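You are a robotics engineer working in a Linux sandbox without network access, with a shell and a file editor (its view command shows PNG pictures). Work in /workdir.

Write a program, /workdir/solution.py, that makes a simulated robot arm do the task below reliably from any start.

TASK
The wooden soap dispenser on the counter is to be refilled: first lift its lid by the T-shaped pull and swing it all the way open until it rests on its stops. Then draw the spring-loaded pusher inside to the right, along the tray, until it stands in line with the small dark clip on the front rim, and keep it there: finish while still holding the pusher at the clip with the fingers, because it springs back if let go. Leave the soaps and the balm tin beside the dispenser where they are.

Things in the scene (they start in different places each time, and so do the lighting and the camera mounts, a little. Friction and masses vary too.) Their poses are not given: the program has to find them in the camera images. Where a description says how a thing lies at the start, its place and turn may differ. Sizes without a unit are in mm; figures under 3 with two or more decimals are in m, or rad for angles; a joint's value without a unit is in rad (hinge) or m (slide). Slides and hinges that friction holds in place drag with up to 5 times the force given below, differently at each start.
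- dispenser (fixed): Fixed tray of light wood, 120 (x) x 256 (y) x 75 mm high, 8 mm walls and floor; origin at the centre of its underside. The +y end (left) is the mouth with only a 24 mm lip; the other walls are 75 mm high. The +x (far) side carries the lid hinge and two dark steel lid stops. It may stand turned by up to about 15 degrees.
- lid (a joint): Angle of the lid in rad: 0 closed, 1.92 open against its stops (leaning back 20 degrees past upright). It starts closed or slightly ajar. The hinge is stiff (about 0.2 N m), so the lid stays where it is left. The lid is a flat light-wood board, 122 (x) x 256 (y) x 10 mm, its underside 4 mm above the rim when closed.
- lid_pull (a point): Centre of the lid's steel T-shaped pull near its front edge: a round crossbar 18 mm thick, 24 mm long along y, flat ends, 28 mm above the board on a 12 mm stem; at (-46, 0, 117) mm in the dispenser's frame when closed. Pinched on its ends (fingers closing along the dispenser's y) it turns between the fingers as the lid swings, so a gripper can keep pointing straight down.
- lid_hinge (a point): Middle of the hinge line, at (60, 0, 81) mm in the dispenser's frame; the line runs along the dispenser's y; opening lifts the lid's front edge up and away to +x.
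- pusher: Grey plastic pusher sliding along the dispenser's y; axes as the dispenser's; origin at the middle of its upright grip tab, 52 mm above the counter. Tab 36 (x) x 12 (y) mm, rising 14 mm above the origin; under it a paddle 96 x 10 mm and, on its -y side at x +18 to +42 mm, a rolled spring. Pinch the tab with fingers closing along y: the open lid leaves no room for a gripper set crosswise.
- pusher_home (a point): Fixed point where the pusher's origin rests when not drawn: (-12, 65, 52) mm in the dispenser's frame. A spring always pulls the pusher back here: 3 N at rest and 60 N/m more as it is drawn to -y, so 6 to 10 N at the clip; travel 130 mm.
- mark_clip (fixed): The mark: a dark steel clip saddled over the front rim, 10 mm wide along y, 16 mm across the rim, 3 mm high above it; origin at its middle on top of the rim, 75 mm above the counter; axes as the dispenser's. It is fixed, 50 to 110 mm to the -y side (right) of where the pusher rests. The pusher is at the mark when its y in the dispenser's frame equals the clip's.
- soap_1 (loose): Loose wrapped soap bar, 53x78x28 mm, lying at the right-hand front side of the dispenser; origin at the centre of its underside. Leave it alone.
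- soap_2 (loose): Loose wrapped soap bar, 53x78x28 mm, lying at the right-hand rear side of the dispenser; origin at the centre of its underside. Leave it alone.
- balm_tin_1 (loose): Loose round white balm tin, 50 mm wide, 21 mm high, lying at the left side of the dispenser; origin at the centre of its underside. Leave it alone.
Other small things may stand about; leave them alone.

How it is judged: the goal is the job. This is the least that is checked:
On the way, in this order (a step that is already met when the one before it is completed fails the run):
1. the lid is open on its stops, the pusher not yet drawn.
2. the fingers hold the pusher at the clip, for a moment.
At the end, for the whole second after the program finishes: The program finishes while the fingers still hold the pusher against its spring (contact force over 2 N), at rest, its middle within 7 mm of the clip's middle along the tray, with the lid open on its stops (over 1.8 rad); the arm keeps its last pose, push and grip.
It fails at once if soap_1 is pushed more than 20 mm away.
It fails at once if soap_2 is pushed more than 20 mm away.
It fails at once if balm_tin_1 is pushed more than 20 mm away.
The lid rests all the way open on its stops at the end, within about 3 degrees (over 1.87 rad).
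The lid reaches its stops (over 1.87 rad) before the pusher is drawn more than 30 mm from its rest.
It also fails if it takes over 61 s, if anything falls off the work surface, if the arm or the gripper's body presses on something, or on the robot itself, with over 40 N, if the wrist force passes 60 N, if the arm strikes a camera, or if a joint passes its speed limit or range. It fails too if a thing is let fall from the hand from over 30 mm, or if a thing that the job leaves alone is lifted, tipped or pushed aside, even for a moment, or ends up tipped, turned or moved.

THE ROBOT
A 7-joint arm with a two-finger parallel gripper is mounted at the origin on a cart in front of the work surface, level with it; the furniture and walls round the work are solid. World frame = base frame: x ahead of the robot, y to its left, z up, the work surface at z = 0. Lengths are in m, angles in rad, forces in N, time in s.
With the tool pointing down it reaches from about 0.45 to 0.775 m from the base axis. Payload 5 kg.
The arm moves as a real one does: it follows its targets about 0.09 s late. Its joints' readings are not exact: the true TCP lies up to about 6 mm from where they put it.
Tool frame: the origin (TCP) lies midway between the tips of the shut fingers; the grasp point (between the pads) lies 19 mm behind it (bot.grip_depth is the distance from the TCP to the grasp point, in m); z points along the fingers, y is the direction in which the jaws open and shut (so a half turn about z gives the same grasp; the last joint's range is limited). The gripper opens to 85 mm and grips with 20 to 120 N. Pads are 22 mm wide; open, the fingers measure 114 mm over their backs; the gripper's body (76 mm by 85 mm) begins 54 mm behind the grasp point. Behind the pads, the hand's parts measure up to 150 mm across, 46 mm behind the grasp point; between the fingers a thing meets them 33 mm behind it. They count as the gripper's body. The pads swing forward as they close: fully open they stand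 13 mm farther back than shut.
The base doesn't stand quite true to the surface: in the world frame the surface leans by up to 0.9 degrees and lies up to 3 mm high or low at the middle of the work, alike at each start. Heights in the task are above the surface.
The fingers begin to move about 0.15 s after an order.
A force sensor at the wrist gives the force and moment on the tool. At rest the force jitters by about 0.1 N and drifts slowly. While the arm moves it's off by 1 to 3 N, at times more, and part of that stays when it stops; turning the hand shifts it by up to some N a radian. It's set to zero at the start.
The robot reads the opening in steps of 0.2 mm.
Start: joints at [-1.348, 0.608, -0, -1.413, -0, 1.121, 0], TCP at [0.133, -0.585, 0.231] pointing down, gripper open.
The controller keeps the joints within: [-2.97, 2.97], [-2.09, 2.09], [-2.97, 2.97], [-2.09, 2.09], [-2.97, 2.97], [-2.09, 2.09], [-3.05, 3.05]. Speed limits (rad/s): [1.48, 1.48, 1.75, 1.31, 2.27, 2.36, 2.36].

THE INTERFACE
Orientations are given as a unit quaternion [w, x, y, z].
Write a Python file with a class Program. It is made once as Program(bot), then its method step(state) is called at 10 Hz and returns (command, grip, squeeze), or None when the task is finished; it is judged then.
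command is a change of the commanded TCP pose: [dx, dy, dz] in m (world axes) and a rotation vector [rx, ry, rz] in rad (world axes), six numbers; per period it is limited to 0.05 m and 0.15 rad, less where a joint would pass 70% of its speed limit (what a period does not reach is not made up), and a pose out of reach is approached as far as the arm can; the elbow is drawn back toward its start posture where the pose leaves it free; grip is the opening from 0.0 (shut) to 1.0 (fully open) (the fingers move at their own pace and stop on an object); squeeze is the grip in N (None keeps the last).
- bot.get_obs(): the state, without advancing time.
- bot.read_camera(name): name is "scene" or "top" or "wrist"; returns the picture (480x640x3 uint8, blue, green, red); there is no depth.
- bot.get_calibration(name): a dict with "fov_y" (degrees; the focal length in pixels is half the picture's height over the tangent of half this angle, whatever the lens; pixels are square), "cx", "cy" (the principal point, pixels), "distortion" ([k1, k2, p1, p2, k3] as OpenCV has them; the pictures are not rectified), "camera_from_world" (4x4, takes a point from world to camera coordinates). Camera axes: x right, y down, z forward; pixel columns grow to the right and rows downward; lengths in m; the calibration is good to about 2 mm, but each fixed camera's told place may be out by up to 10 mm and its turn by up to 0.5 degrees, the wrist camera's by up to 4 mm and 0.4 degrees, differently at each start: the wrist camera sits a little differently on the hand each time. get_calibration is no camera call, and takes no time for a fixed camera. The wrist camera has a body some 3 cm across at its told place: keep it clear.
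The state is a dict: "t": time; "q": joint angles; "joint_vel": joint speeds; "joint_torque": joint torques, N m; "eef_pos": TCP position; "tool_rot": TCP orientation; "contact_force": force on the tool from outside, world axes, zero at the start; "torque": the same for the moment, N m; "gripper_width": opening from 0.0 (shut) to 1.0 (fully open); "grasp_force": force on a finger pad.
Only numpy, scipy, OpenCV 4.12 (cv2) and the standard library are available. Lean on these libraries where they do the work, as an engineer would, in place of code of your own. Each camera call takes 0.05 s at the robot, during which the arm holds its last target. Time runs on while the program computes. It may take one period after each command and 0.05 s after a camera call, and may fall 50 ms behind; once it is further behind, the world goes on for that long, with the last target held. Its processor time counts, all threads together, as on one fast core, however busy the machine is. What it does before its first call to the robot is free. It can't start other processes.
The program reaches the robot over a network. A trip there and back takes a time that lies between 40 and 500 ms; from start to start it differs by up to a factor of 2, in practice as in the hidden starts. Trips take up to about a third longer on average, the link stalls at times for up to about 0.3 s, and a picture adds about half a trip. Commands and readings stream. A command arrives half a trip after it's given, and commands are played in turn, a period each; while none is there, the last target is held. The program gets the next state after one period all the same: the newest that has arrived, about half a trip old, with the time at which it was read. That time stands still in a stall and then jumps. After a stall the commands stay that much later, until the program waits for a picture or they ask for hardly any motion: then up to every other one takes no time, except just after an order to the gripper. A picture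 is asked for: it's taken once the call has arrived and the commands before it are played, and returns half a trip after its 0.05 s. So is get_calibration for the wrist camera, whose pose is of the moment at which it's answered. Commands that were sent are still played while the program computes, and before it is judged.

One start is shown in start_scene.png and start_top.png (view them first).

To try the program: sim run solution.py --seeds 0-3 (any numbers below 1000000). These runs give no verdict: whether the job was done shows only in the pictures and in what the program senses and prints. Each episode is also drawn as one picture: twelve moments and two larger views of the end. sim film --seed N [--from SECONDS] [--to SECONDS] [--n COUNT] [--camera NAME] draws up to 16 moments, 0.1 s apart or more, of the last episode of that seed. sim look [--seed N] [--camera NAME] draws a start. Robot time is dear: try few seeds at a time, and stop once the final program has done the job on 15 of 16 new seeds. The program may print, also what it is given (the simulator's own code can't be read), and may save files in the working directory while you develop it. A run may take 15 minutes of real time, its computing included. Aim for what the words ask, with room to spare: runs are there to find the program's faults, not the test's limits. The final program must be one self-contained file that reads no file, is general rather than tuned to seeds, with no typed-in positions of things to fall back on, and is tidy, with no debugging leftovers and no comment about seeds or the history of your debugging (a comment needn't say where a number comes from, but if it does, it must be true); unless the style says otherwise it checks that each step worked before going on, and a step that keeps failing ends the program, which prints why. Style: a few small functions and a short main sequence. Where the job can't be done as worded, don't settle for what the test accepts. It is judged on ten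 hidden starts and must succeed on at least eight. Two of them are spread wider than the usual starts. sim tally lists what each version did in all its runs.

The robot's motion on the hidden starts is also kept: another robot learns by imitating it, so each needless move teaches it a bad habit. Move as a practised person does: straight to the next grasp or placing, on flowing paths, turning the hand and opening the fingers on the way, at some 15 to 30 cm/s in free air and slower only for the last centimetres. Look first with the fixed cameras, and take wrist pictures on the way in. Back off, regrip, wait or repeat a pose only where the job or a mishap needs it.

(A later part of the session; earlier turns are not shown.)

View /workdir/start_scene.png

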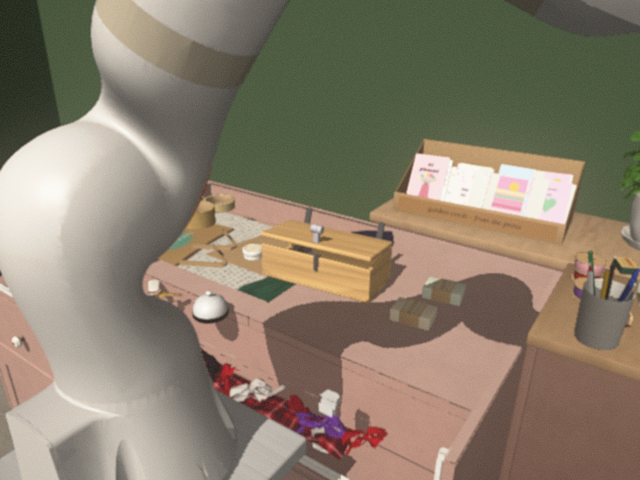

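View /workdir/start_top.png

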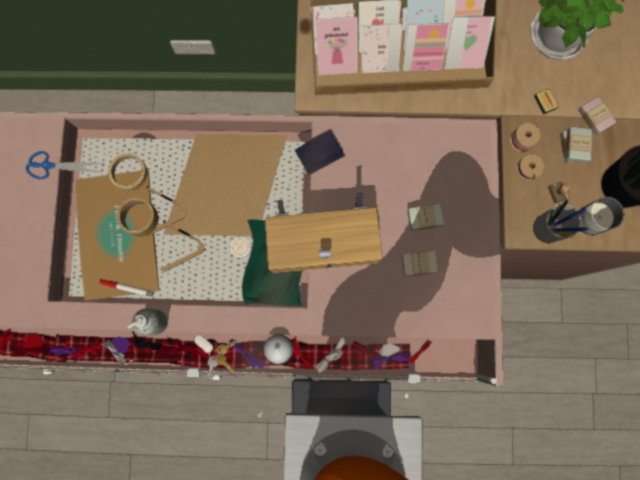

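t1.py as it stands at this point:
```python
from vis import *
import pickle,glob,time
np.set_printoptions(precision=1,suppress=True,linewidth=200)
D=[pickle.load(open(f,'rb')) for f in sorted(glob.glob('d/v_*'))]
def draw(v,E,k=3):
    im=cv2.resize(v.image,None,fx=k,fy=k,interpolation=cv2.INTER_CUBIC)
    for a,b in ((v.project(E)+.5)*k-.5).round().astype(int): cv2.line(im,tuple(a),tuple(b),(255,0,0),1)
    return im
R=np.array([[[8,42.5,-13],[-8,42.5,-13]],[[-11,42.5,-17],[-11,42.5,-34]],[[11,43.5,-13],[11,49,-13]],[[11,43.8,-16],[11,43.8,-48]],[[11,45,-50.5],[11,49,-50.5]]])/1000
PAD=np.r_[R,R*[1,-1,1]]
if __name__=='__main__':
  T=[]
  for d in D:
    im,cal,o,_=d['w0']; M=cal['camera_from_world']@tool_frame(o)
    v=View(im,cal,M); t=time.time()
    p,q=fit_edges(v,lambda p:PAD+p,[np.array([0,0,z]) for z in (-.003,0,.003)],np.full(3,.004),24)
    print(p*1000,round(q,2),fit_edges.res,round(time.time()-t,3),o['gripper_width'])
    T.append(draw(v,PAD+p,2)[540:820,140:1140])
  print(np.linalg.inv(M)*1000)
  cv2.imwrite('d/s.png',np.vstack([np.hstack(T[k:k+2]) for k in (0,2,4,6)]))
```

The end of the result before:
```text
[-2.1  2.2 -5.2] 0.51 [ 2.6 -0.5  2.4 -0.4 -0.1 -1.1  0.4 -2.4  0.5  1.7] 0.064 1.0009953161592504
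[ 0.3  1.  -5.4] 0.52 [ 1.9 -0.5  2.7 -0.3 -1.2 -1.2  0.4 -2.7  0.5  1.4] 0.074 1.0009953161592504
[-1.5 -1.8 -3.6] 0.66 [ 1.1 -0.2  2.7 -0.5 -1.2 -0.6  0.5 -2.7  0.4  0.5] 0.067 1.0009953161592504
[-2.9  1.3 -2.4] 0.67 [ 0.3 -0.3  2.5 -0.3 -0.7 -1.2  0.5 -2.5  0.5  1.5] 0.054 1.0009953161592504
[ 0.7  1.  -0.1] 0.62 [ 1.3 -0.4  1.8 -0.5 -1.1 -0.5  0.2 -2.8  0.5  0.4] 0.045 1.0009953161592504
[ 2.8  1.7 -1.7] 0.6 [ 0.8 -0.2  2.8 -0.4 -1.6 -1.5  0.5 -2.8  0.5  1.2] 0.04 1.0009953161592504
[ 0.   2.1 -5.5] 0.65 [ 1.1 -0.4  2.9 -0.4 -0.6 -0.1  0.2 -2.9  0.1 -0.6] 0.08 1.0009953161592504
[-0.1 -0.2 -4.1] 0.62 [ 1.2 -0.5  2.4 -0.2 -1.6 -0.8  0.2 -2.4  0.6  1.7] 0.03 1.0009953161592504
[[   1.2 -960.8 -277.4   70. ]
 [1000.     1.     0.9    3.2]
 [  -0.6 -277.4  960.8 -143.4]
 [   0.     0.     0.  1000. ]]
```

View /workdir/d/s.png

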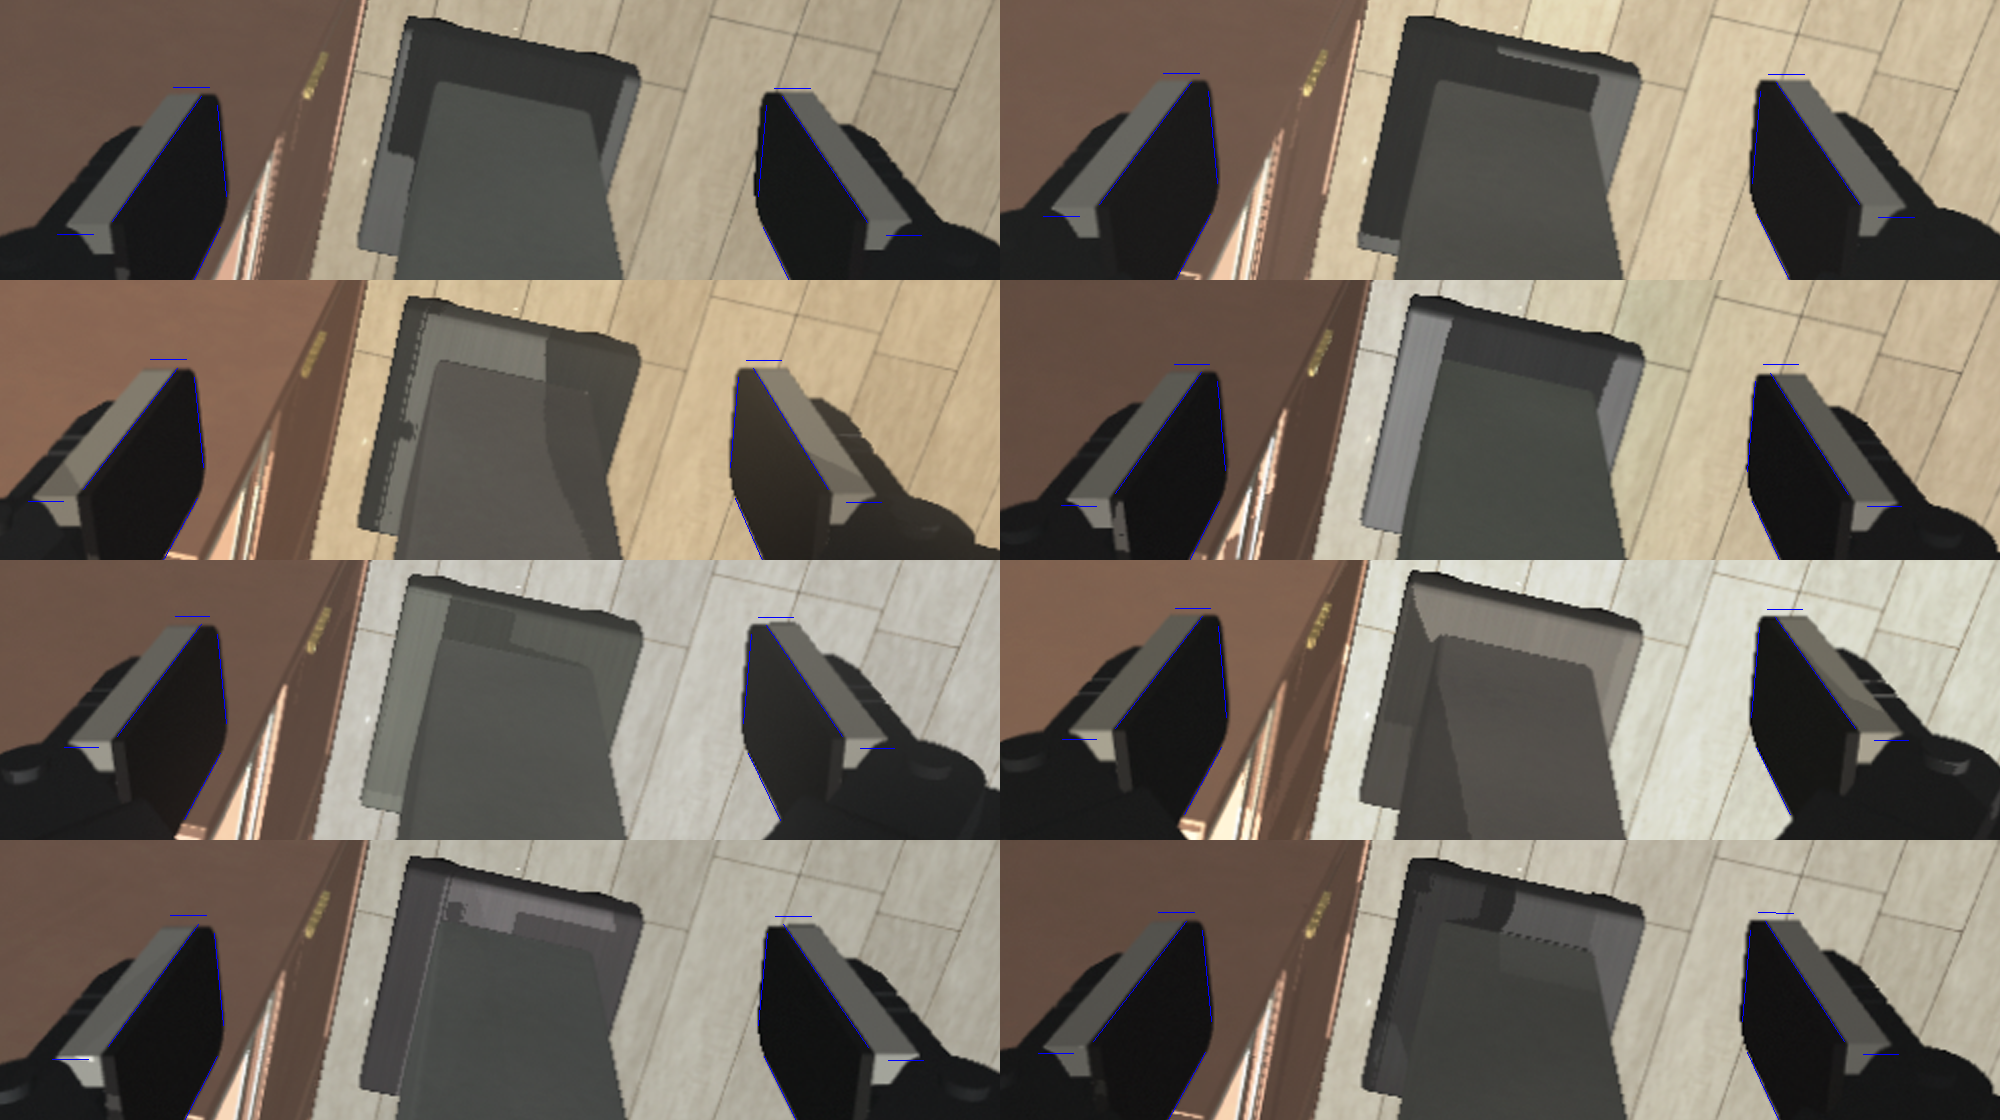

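```bash
cd /workdir; cat > t2.py <<'E'
from t1 import *
HINGE=np.array([.06,0,.081])
def lid_frame(a):
    R=Rot.from_euler('y',a); return frame(HINGE-R.apply(HINGE),R)
def box_frame(p): return frame(p[:3],Rot.from_euler('ZX',p[3:5]))
def lid_edges(p,x0=-.062,x1=.06):
    c=np.array([[x0,-.128,.088],[x1,-.128,.088],[x1,.128,.088],[x0,.128,.088]])
    E=np.stack([c,np.roll(c,-1,0)],1); E=E+(E[:,::-1]-E)*.04
    pull=np.array([[[-.052,s*.012,.12],[-.040,s*.012,.12]] for s in(1,-1)]+[[[-.046+s*.0087,-.01,.117-s*.0024],[-.046+s*.0087,.01,.117-s*.0024]] for s in (1,-1)])
    return apply(box_frame(p)@lid_frame(p[5]),np.r_[E,pull])
def pads(y=42.7,z=-13,w=10.6,g=.9):
    R=np.array([[[7,y,z],[-7,y,z]],[[-w,y,z-5],[-w,y,z-20]],[[w,y+2,z],[w,y+6,z]],[[w,y+g,z-3],[w,y+g,z-33]]])/1000
    return np.r_[R,R*[1,-1,1]]
if __name__=='__main__':
 for kw in [dict(y=42.7,w=11),dict(y=42.7,w=10.5),dict(y=42.7,w=10.5,g=.5),dict(y=42.7,w=10.2,g=.7)]:
  PAD=pads(**kw); T=[];print(kw)
  for d in D:
    im,cal,o,_=d['w0']; M=cal['camera_from_world']@tool_frame(o)
    v=View(im,cal,M)
    p,q=fit_edges(v,lambda p:PAD+p,[np.array([0,0,z]) for z in (-.003,0,.003)],np.full(3,.004),24)
    print(p*1000,round(q,2),fit_edges.res,end=' | ')
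    M=M@frame(p,Rot.identity())
    im,cal,o,_=d['w1']; t=time.time(); v=View(im,cal,M@np.linalg.inv(tool_frame(o)))
    _,xy,yaw,_=d['coarse']
    G=[np.r_[xy,0,yaw+dy,0,a] for dy in (-.025,0,.025) for a in (0,.08,.16,.24)]
    p,q=fit_edges(v,lid_edges,G,np.array([.02,.02,.004,.05,.015,.1]),39)
    print((p-G[4])*1000,round(q,2),fit_edges.res,round(time.time()-t,2))
    T.append(draw(v,lid_edges(p),2)[40:560,140:1140])
 cv2.imwrite('d/s.png',np.vstack([np.hstack(T[k:k+2]) for k in (0,2,4,6)]))
E
OMP_NUM_THREADS=1 python3 t2.py
```

View /workdir/d/s.png

```text
{'y': 42.7, 'w': 11}
[-2.1  2.3 -6.6] 0.72 [ 2.7  0.2  0.2 -1.1 -2.6 -0.  -1.   1.4] | [-2.3 -1.5 -1.8  0.4  1.4 12.9] 0.87 [ 0.1 -0.2 -0.  -0.5 -0.5  0.2  0.9 -0.1] 0.09
[ 0.2  1.  -7.2] 0.69 [ 2.5 -0.1  0.5 -1.2 -2.5  0.  -0.7  1.5] | [  3.1   5.2  -1.9 -31.   -2.4   8.2] 0.89 [-0.   0.  -0.  -0.3 -0.5  0.2  0.9 -0.3] 0.1
[-1.7 -1.8 -5.7] 0.61 [ 2.4 -0.1  1.  -1.6 -2.5  0.  -1.2  1.3] | [  4.9 -14.2  -2.1  13.9  -3.5 154.1] 1.0 [-0.  -0.  -0.  -0.3 -0.2  0.3 -0.  -0. ] 0.11
[-3.   1.3 -4.5] 0.59 [ 2.6 -0.2  2.  -1.1 -2.6 -0.  -0.2  1.4] | [-8.6 -5.3 -1.4 -1.5 -9.8 67.6] 0.92 [-0.2  0.1 -0.1 -0.2 -0.5  0.6  0.8 -0.2] 0.11
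[ 0.5  1.  -1.1] 0.47 [ 2.4 -0.1  0.2 -1.3 -2.2  0.  -2.2  1.5] | [  9.7  -7.5  -0.8  -2.6  -3.  148.7] 0.99 [-0.  -0.   0.  -0.2 -0.4  0.6  0.2 -0.8] 0.09
[ 2.6  1.7 -3.2] 0.64 [ 2.6 -0.1  0.4 -1.5 -2.6  0.  -0.7  1.5] | [  4.   -1.4  -1.2  -9.4  -5.7 116.6] 0.98 [ 0.  -0.2  0.1 -0.4 -0.4  0.3  0.1 -0.2] 0.1
[-0.2  2.1 -7.4] 0.5 [ 2.6 -0.1  0.2 -1.3 -2.5  0.  -2.2  1.5] | [  1.9   1.   -1.  -29.6  -3.2 131.7] 0.98 [ 0.  -0.2  0.1 -0.4 -0.5  0.2  0.  -0. ] 0.09
[-0.2 -0.2 -6.5] 0.66 [ 2.5 -0.   0.5 -1.1 -2.5 -0.  -0.7  1.6] | [ 0.4 -1.  -2.7  2.9 -6.  56.7] 0.94 [ 0.  -0.1 -0.  -0.  -0.5  0.5  0.2  0.2] 0.09
{'y': 42.7, 'w': 10.5}
[-2.6  2.3 -4.6] 0.54 [ 2.5  0.   0.3 -2.5 -1.  -0.  -1.1  2.5] | [-1.8 -1.7  0.1  0.3  1.2 14.4] 0.85 [ 0.1 -0.2 -0.1 -0.5 -0.5  0.1  0.9 -0.4] 0.09
[-0.3  1.  -5.2] 0.51 [ 2.6  0.   0.4 -2.5 -1.7 -0.  -0.7  2.5] | [  3.5   5.3   0.1 -31.   -2.6   8.2] 0.89 [-0.  -0.  -0.  -0.3 -0.5  0.2  0.9 -0.2] 0.09
[-2.2 -1.8 -3.9] 0.55 [ 2.  -0.   0.5 -2.5 -1.6  0.  -1.   2.5] | [  5.4 -14.1  -0.3  13.8  -3.5 154.1] 1.0 [-0.1 -0.   0.  -0.2 -0.2  0.3 -0.  -0. ] 0.1
[-3.5  1.3 -2.5] 0.48 [ 1.1  0.   1.8 -2.4 -2.  -0.  -0.1  2.5] | [-8.1 -5.4  0.6 -1.7 -9.8 67.2] 0.92 [-0.1 -0.  -0.2 -0.2 -0.5  0.5  0.9 -0.2] 0.09
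[0.2 1.  0.7] 0.59 [ 1.1  0.2 -0.1 -2.5 -0.3 -0.3 -2.1  2.4] | [ 10.1  -7.6   1.   -2.6  -2.5 148.5] 0.99 [ 0.  -0.   0.  -0.2 -0.3  0.4  0.2 -0.8] 0.1
[ 2.2  1.7 -1.2] 0.65 [ 1.  -0.   0.3 -2.5 -1.6 -0.1 -0.5  2.4] | [  4.5  -1.5   0.9  -9.2  -5.7 116.1] 0.98 [ 0.  -0.3  0.1 -0.4 -0.2  0.3  0.1 -0.2] 0.11
[-0.6  2.1 -5.6] 0.49 [ 2.   0.1 -0.  -2.4 -0.7 -0.1 -2.2  2.5] | [  2.3   1.    0.9 -29.8  -3.4 131. ] 0.98 [ 0.1 -0.2  0.2 -0.3 -0.5  0.3  0.   0. ] 0.08
[-0.7 -0.2 -4.4] 0.5 [ 2.1 -0.   0.3 -2.5 -1.7 -0.  -0.8  2.5] | [ 0.9 -1.  -0.6  2.8 -6.  56.4] 0.94 [-0.  -0.2 -0.  -0.1 -0.5  0.5  0.2  0.2] 0.09
{'y': 42.7, 'w': 10.5, 'g': 0.5}
[-2.7  2.2 -4.5] 0.62 [ 2.3 -0.2  0.2 -2.7 -0.9  0.1 -1.1  2.6] | [-1.7 -1.7  0.2  0.2  1.6 16. ] 0.85 [ 0.  -0.1 -0.  -0.6 -0.6  0.2  0.8 -0.4] 0.09
[-0.5  1.  -4.8] 0.58 [ 2.  -0.3  0.4 -2.9 -1.3  0.3 -0.6  2.9] | [  3.7   5.3   0.5 -31.   -2.6   7.7] 0.89 [-0.  -0.   0.1 -0.2 -0.5  0.3  0.9 -0.3] 0.09
[-2.3 -1.8 -3.7] 0.62 [ 1.7 -0.2  0.5 -2.8 -1.5  0.1 -1.   2.7] | [  5.5 -14.1  -0.1  13.9  -3.5 154.5] 1.0 [-0.  -0.1  0.  -0.3 -0.2  0.3 -0.  -0. ] 0.09
[-3.6  1.3 -2.4] 0.48 [ 1.  -0.   1.8 -2.6 -1.8  0.1 -0.   2.6] | [-8.  -5.3  0.6 -1.5 -9.6 67.4] 0.92 [-0.1 -0.  -0.1 -0.2 -0.5  0.5  0.7 -0.3] 0.09
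[0.1 1.  0.8] 0.59 [ 1.1  0.  -0.2 -2.6 -0.2 -0.2 -2.   2.6] | [ 10.1  -7.6   1.   -2.5  -2.4 149.1] 0.99 [-0.   0.   0.  -0.  -0.4  0.4  0.2 -0.8] 0.09
[ 2.1  1.7 -1.1] 0.72 [ 0.9 -0.1  0.2 -2.6 -1.4  0.1 -0.5  2.6] | [  4.5  -1.4   1.   -9.3  -5.5 116.6] 0.98 [ 0.  -0.2  0.1 -0.4 -0.2  0.3 -0.  -0.1] 0.09
[-0.7  2.1 -5.4] 0.55 [ 1.8 -0.1 -0.1 -2.6 -0.6 -0.1 -2.2  2.7] | [  2.4   1.    1.  -29.7  -3.3 131.3] 0.98 [ 0.1 -0.3  0.1 -0.4 -0.5  0.2  0.  -0. ] 0.08
[-0.8 -0.1 -4.2] 0.55 [ 2.2 -0.1  0.4 -2.7 -1.3  0.3 -0.6  2.9] | [ 1.  -1.  -0.5  3.1 -6.  57.1] 0.94 [ 0.  -0.1 -0.  -0.  -0.5  0.5  0.2  0.2] 0.08
{'y': 42.7, 'w': 10.2, 'g': 0.7}
[-2.9  2.2 -3.6] 0.65 [ 1.7 -0.3  0.  -2.8 -0.3 -0.4 -0.9  2.7] | [-1.6 -1.8  1.3  0.1  1.7 12.4] 0.86 [-0.  -0.2 -0.  -0.5 -0.6  0.2  0.9 -0.1] 0.08
[-0.8  1.  -3.8] 0.73 [ 0.9 -0.5  0.1 -2.9 -0.2  0.1 -0.4  2.9] | [  4.    5.3   1.5 -31.2  -2.5   7.8] 0.9 [-0.   0.   0.  -0.2 -0.5  0.3  0.9 -0.3] 0.09
[-2.5 -1.9 -2.9] 0.8 [ 0.8 -0.4  0.2 -2.9 -0.6 -0.2 -0.7  1.2] | [  5.7 -14.1   0.8  13.9  -3.6 154.4] 1.0 [-0.  -0.  -0.  -0.3 -0.5  0.2 -0.  -0. ] 0.09
[-3.8  1.3 -1.6] 0.8 [ 0.3  0.1  1.5 -2.7 -0.8  0.   0.3  2.1] | [-7.8 -5.4  1.4 -1.6 -9.8 67.4] 0.92 [-0.2  0.1 -0.2 -0.2 -0.5  0.6  0.7 -0.3] 0.09
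[-0.1  0.9  1.2] 0.7 [ 0.4  0.  -1.1 -2.8 -0.2 -0.8 -1.2  2.8] | [ 10.3  -7.7   1.4  -2.2  -2.3 149.3] 0.99 [-0.1 -0.  -0.  -0.1 -0.4  0.4  0.2 -0.8] 0.09
[ 2.   1.7 -0.3] 0.78 [ 0.2  0.4  0.4 -2.7 -0.6 -0.1 -0.   1.9] | [  4.7  -1.4   1.8  -9.2  -5.4 116. ] 0.98 [ 0.  -0.3  0.1 -0.4 -0.3  0.2 -0.  -0.1] 0.09
[-0.9  2.1 -4.9] 0.7 [ 1.  -0.1 -0.6 -2.6 -0.2 -0.4 -1.7  2.6] | [  2.5   0.9   1.6 -29.8  -3.3 131.3] 0.98 [ 0.  -0.2  0.1 -0.4 -0.5  0.2  0.  -0. ] 0.08
[-1.1 -0.1 -3.2] 0.73 [ 1.  -0.2  0.1 -2.8 -0.3  0.1 -0.4  2.9] | [ 1.3 -1.1  0.6  3.  -6.1 56.4] 0.94 [-0.  -0.1 -0.  -0.  -0.5  0.5  0.2  0.2] 0.08
```

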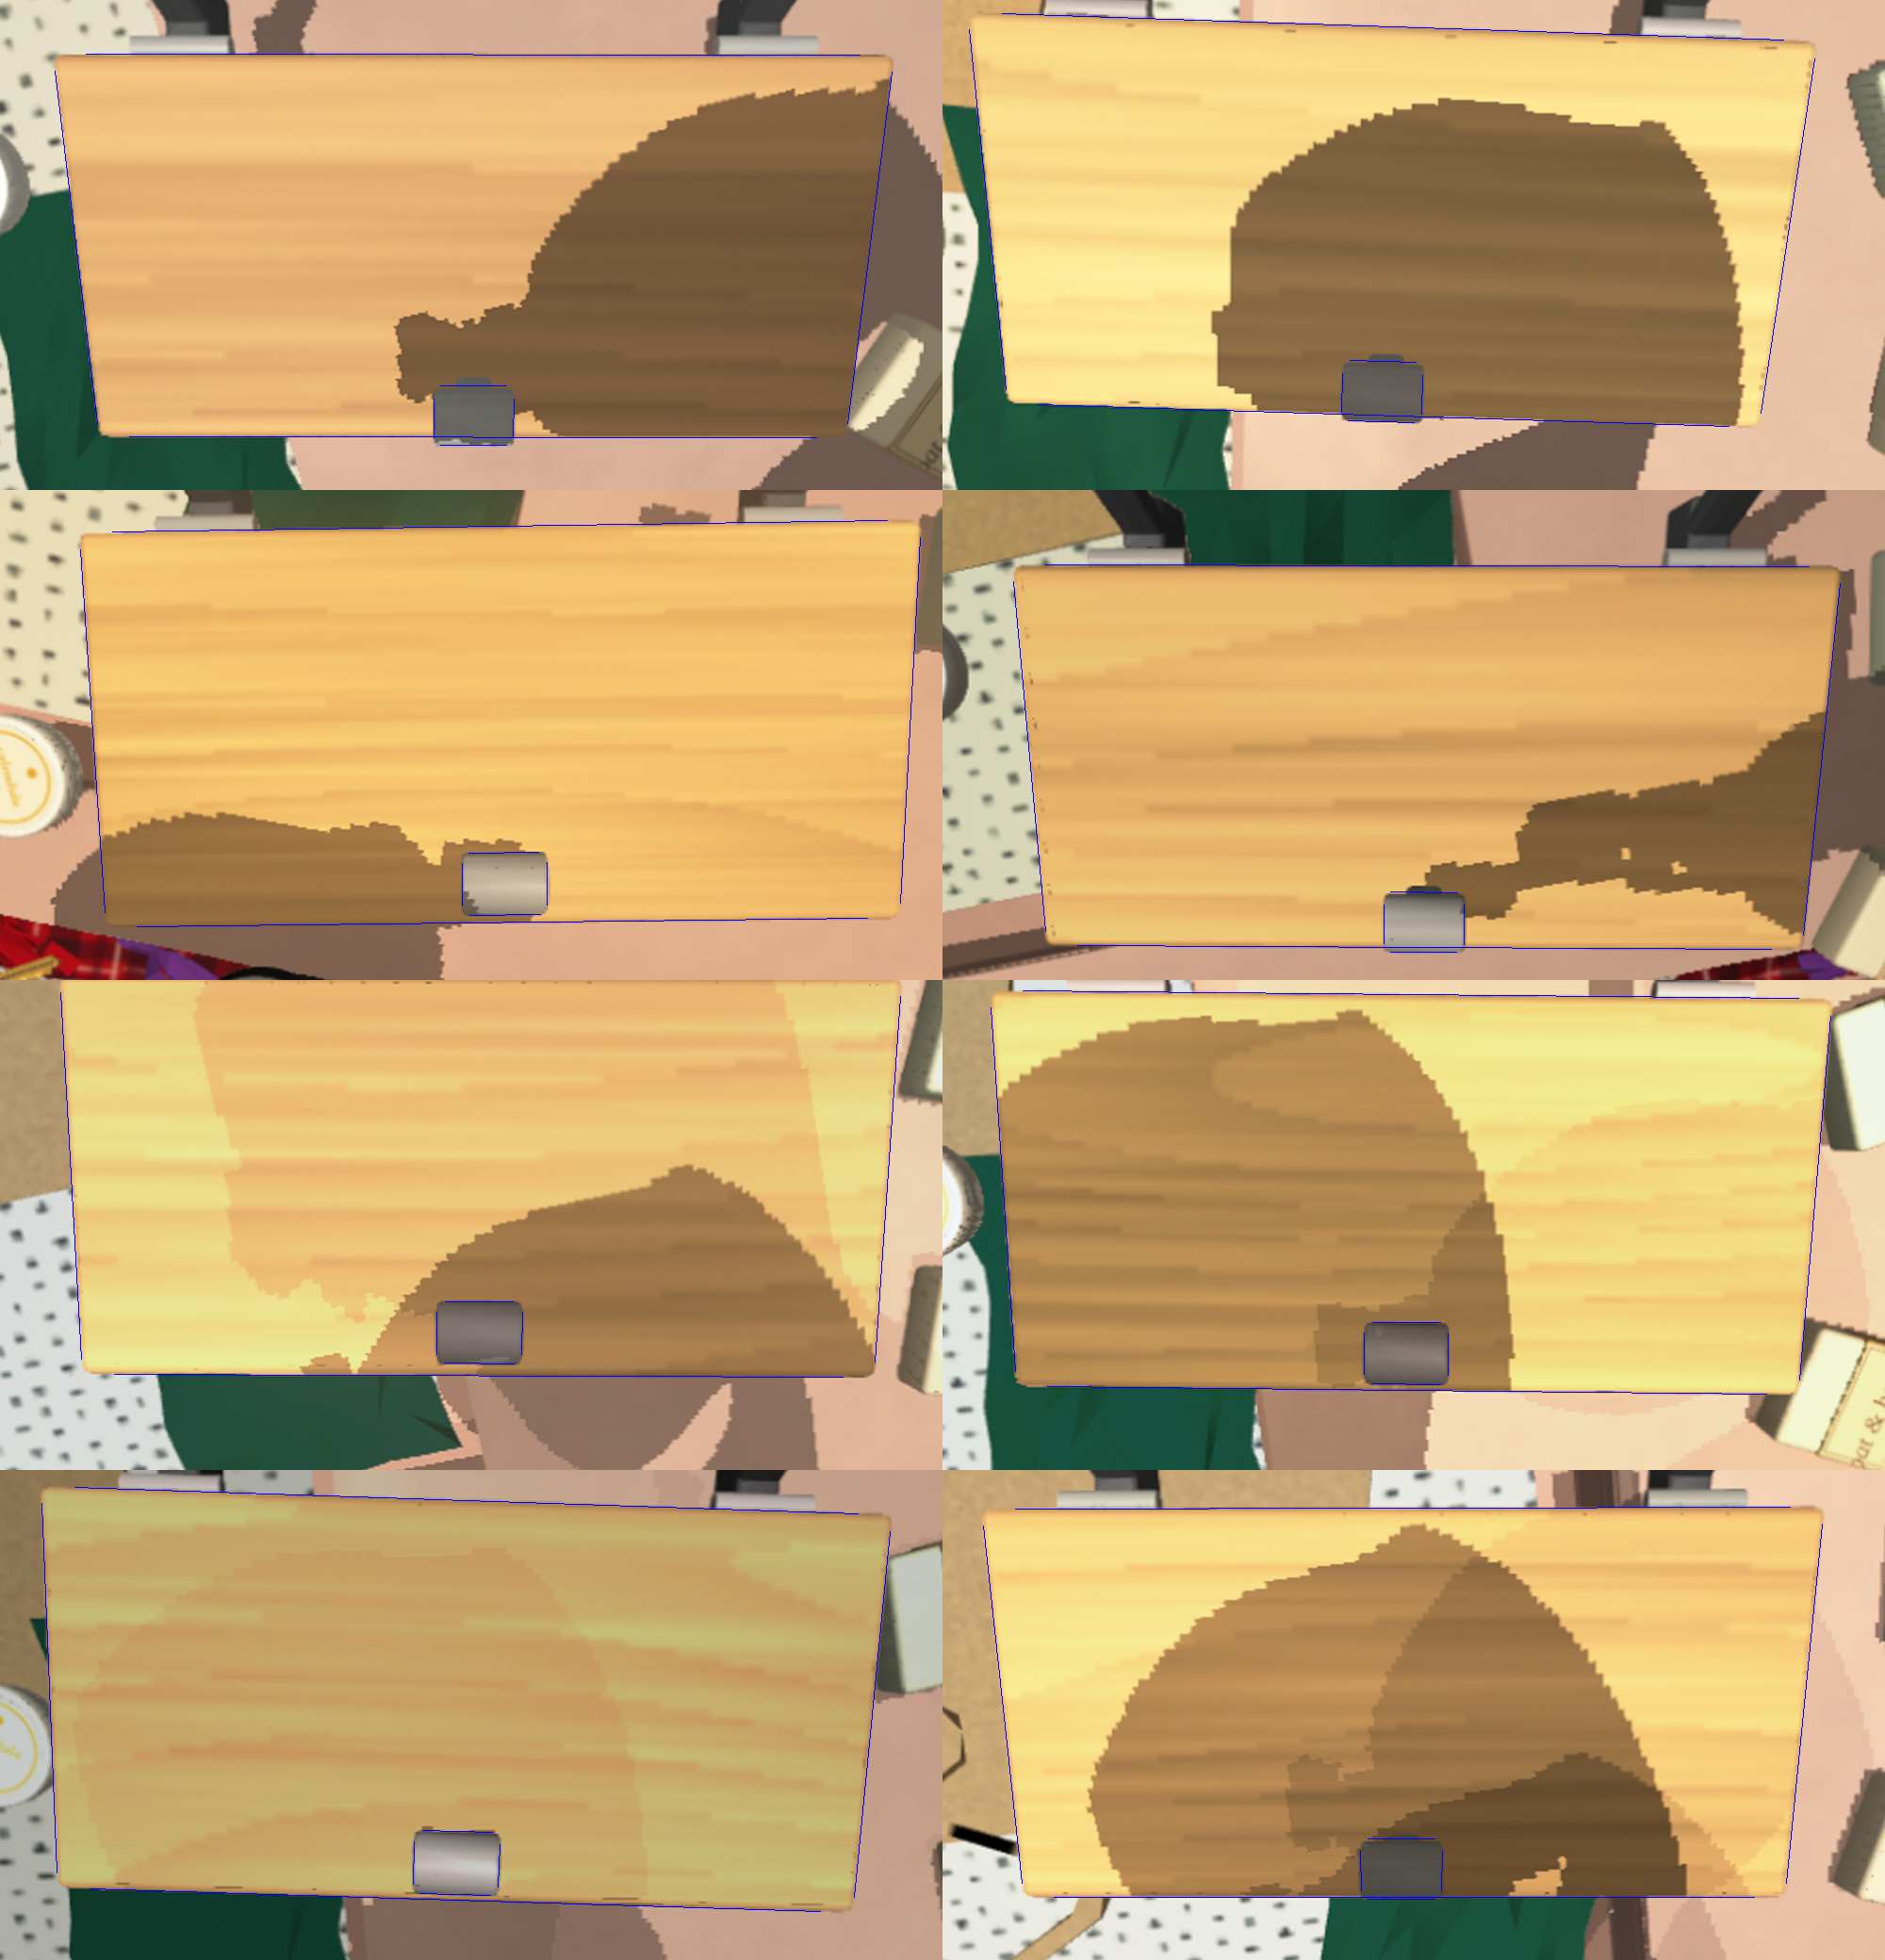

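```bash
cd /workdir; cat > t3.py <<'E'
from t2 import *
def pads(y=42.7,z=-13,w=10,t=10.5,g=1.5):
    R=np.array([[[7,y,z],[-7,y,z]],[[-w,y,z-5],[-w,y,z-20]],[[t,y+2,z],[t,y+6,z]],[[t,y+g,z-3],[t,y+g,z-33]]])/1000
    return np.r_[R,R*[1,-1,1]]
V=[View(d['w0'][0],d['w0'][1],d['w0'][1]['camera_from_world']@tool_frame(d['w0'][2])) for d in D]
for kw in [dict(w=w,t=t,g=g) for w,t in ((9.5,10.5),(9,11),(9.5,10),(9,10.5),(10,10)) for g in (1.2,1.7,2.2)]:
  PAD=pads(**kw); Q=[];R=[];P=[]
  for v in V:
    p,q=fit_edges(v,lambda p:PAD+p,[np.array([0,0,z]) for z in (-.003,0,.003)],np.full(3,.004),24)
    Q.append(q);R.append(fit_edges.res);P.append(p)
  print(kw,np.round(np.mean(Q),2),np.min(Q),np.mean(R,0),np.mean(P,0)*1000,np.array(P)[:,2]*1000)
E
OMP_NUM_THREADS=1 python3 t3.py
```

```text
{'w': 9.5, 't': 10.5, 'g': 1.2} 0.71 0.625 [ 0.6  0.4 -0.  -2.5 -0.2 -0.7 -0.5  2.5] [-1.6  0.9 -2.3] [-3.4 -3.7 -2.7 -1.5  1.2 -0.2 -4.8 -2.9]
{'w': 9.5, 't': 10.5, 'g': 1.7} 0.71 0.6328125 [ 0.7  0.4  0.  -2.3 -0.3 -0.7 -0.5  2.3] [-1.6  0.9 -2.3] [-3.4 -3.7 -2.7 -1.5  1.2 -0.2 -4.8 -3. ]
{'w': 9.5, 't': 10.5, 'g': 2.2} 0.93 0.859375 [ 0.6  0.3 -0.1 -1.  -0.2 -0.7 -0.5  1.2] [-1.7  0.9 -2.2] [-3.3 -3.7 -2.7 -1.4  1.2 -0.2 -4.7 -2.9]
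{'w': 9, 't': 11, 'g': 1.2} 0.71 0.6484375 [ 0.7  0.4  0.  -2.5 -0.3 -0.7 -0.5  2.5] [-2.1  0.9 -2.2] [-3.4 -3.7 -2.7 -1.5  1.2 -0.2 -4.7 -3. ]
{'w': 9, 't': 11, 'g': 1.7} 0.71 0.65625 [ 0.7  0.4 -0.  -2.3 -0.3 -0.7 -0.5  2.4] [-2.1  0.9 -2.3] [-3.4 -3.7 -2.7 -1.5  1.2 -0.2 -4.7 -3. ]
{'w': 9, 't': 11, 'g': 2.2} 0.94 0.8984375 [ 0.6  0.3 -0.1 -1.  -0.2 -0.7 -0.5  1.3] [-2.2  0.9 -2.2] [-3.3 -3.7 -2.7 -1.4  1.2 -0.2 -4.7 -3. ]
{'w': 9.5, 't': 10, 'g': 1.2} 0.68 0.515625 [ 0.3  0.7 -0.2 -2.6 -0.2 -1.3 -0.2  2.6] [-1.4  0.8 -2. ] [-2.9 -3.4 -2.4 -1.2  1.3 -0.2 -4.5 -2.7]
{'w': 9.5, 't': 10, 'g': 1.7} 0.67 0.5859375 [ 0.4  0.9 -0.2 -2.4 -0.2 -1.3 -0.3  2.5] [-1.3  0.8 -2.1] [-3.  -3.5 -2.5 -1.3  1.3 -0.2 -4.6 -2.8]
{'w': 9.5, 't': 10, 'g': 2.2} 0.81 0.75 [ 0.4  0.8 -0.2 -1.5 -0.2 -1.3 -0.2  1.5] [-1.3  0.8 -2. ] [-3.  -3.5 -2.5 -1.3  1.3 -0.1 -4.5 -2.8]
{'w': 9, 't': 10.5, 'g': 1.2} 0.69 0.515625 [ 0.3  0.7 -0.2 -2.6 -0.1 -1.2 -0.2  2.6] [-1.9  0.8 -2. ] [-2.9 -3.4 -2.3 -1.3  1.3 -0.1 -4.5 -2.7]
{'w': 9, 't': 10.5, 'g': 1.7} 0.66 0.5078125 [ 0.3  0.8 -0.2 -2.5 -0.2 -1.3 -0.3  2.5] [-1.8  0.8 -2.1] [-3.  -3.5 -2.5 -1.3  1.3 -0.1 -4.6 -2.8]
{'w': 9, 't': 10.5, 'g': 2.2} 0.81 0.7421875 [ 0.3  0.8 -0.2 -1.5 -0.2 -1.3 -0.3  1.5] [-1.8  0.8 -2.1] [-3.  -3.5 -2.4 -1.3  1.3 -0.1 -4.5 -2.8]
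{'w': 10, 't': 10, 'g': 1.2} 0.71 0.625 [ 0.7  0.4 -0.  -2.5 -0.3 -0.7 -0.5  2.5] [-1.1  0.9 -2.2] [-3.4 -3.7 -2.7 -1.5  1.2 -0.2 -4.7 -3. ]
{'w': 10, 't': 10, 'g': 1.7} 0.71 0.6328125 [ 0.7  0.4 -0.  -2.4 -0.3 -0.8 -0.6  2.4] [-1.1  0.9 -2.3] [-3.4 -3.7 -2.7 -1.5  1.2 -0.2 -4.7 -3. ]
{'w': 10, 't': 10, 'g': 2.2} 0.93 0.8671875 [ 0.6  0.3 -0.1 -1.  -0.2 -0.7 -0.5  1.3] [-1.2  0.9 -2.2] [-3.3 -3.7 -2.7 -1.4  1.2 -0.2 -4.7 -3. ]
```

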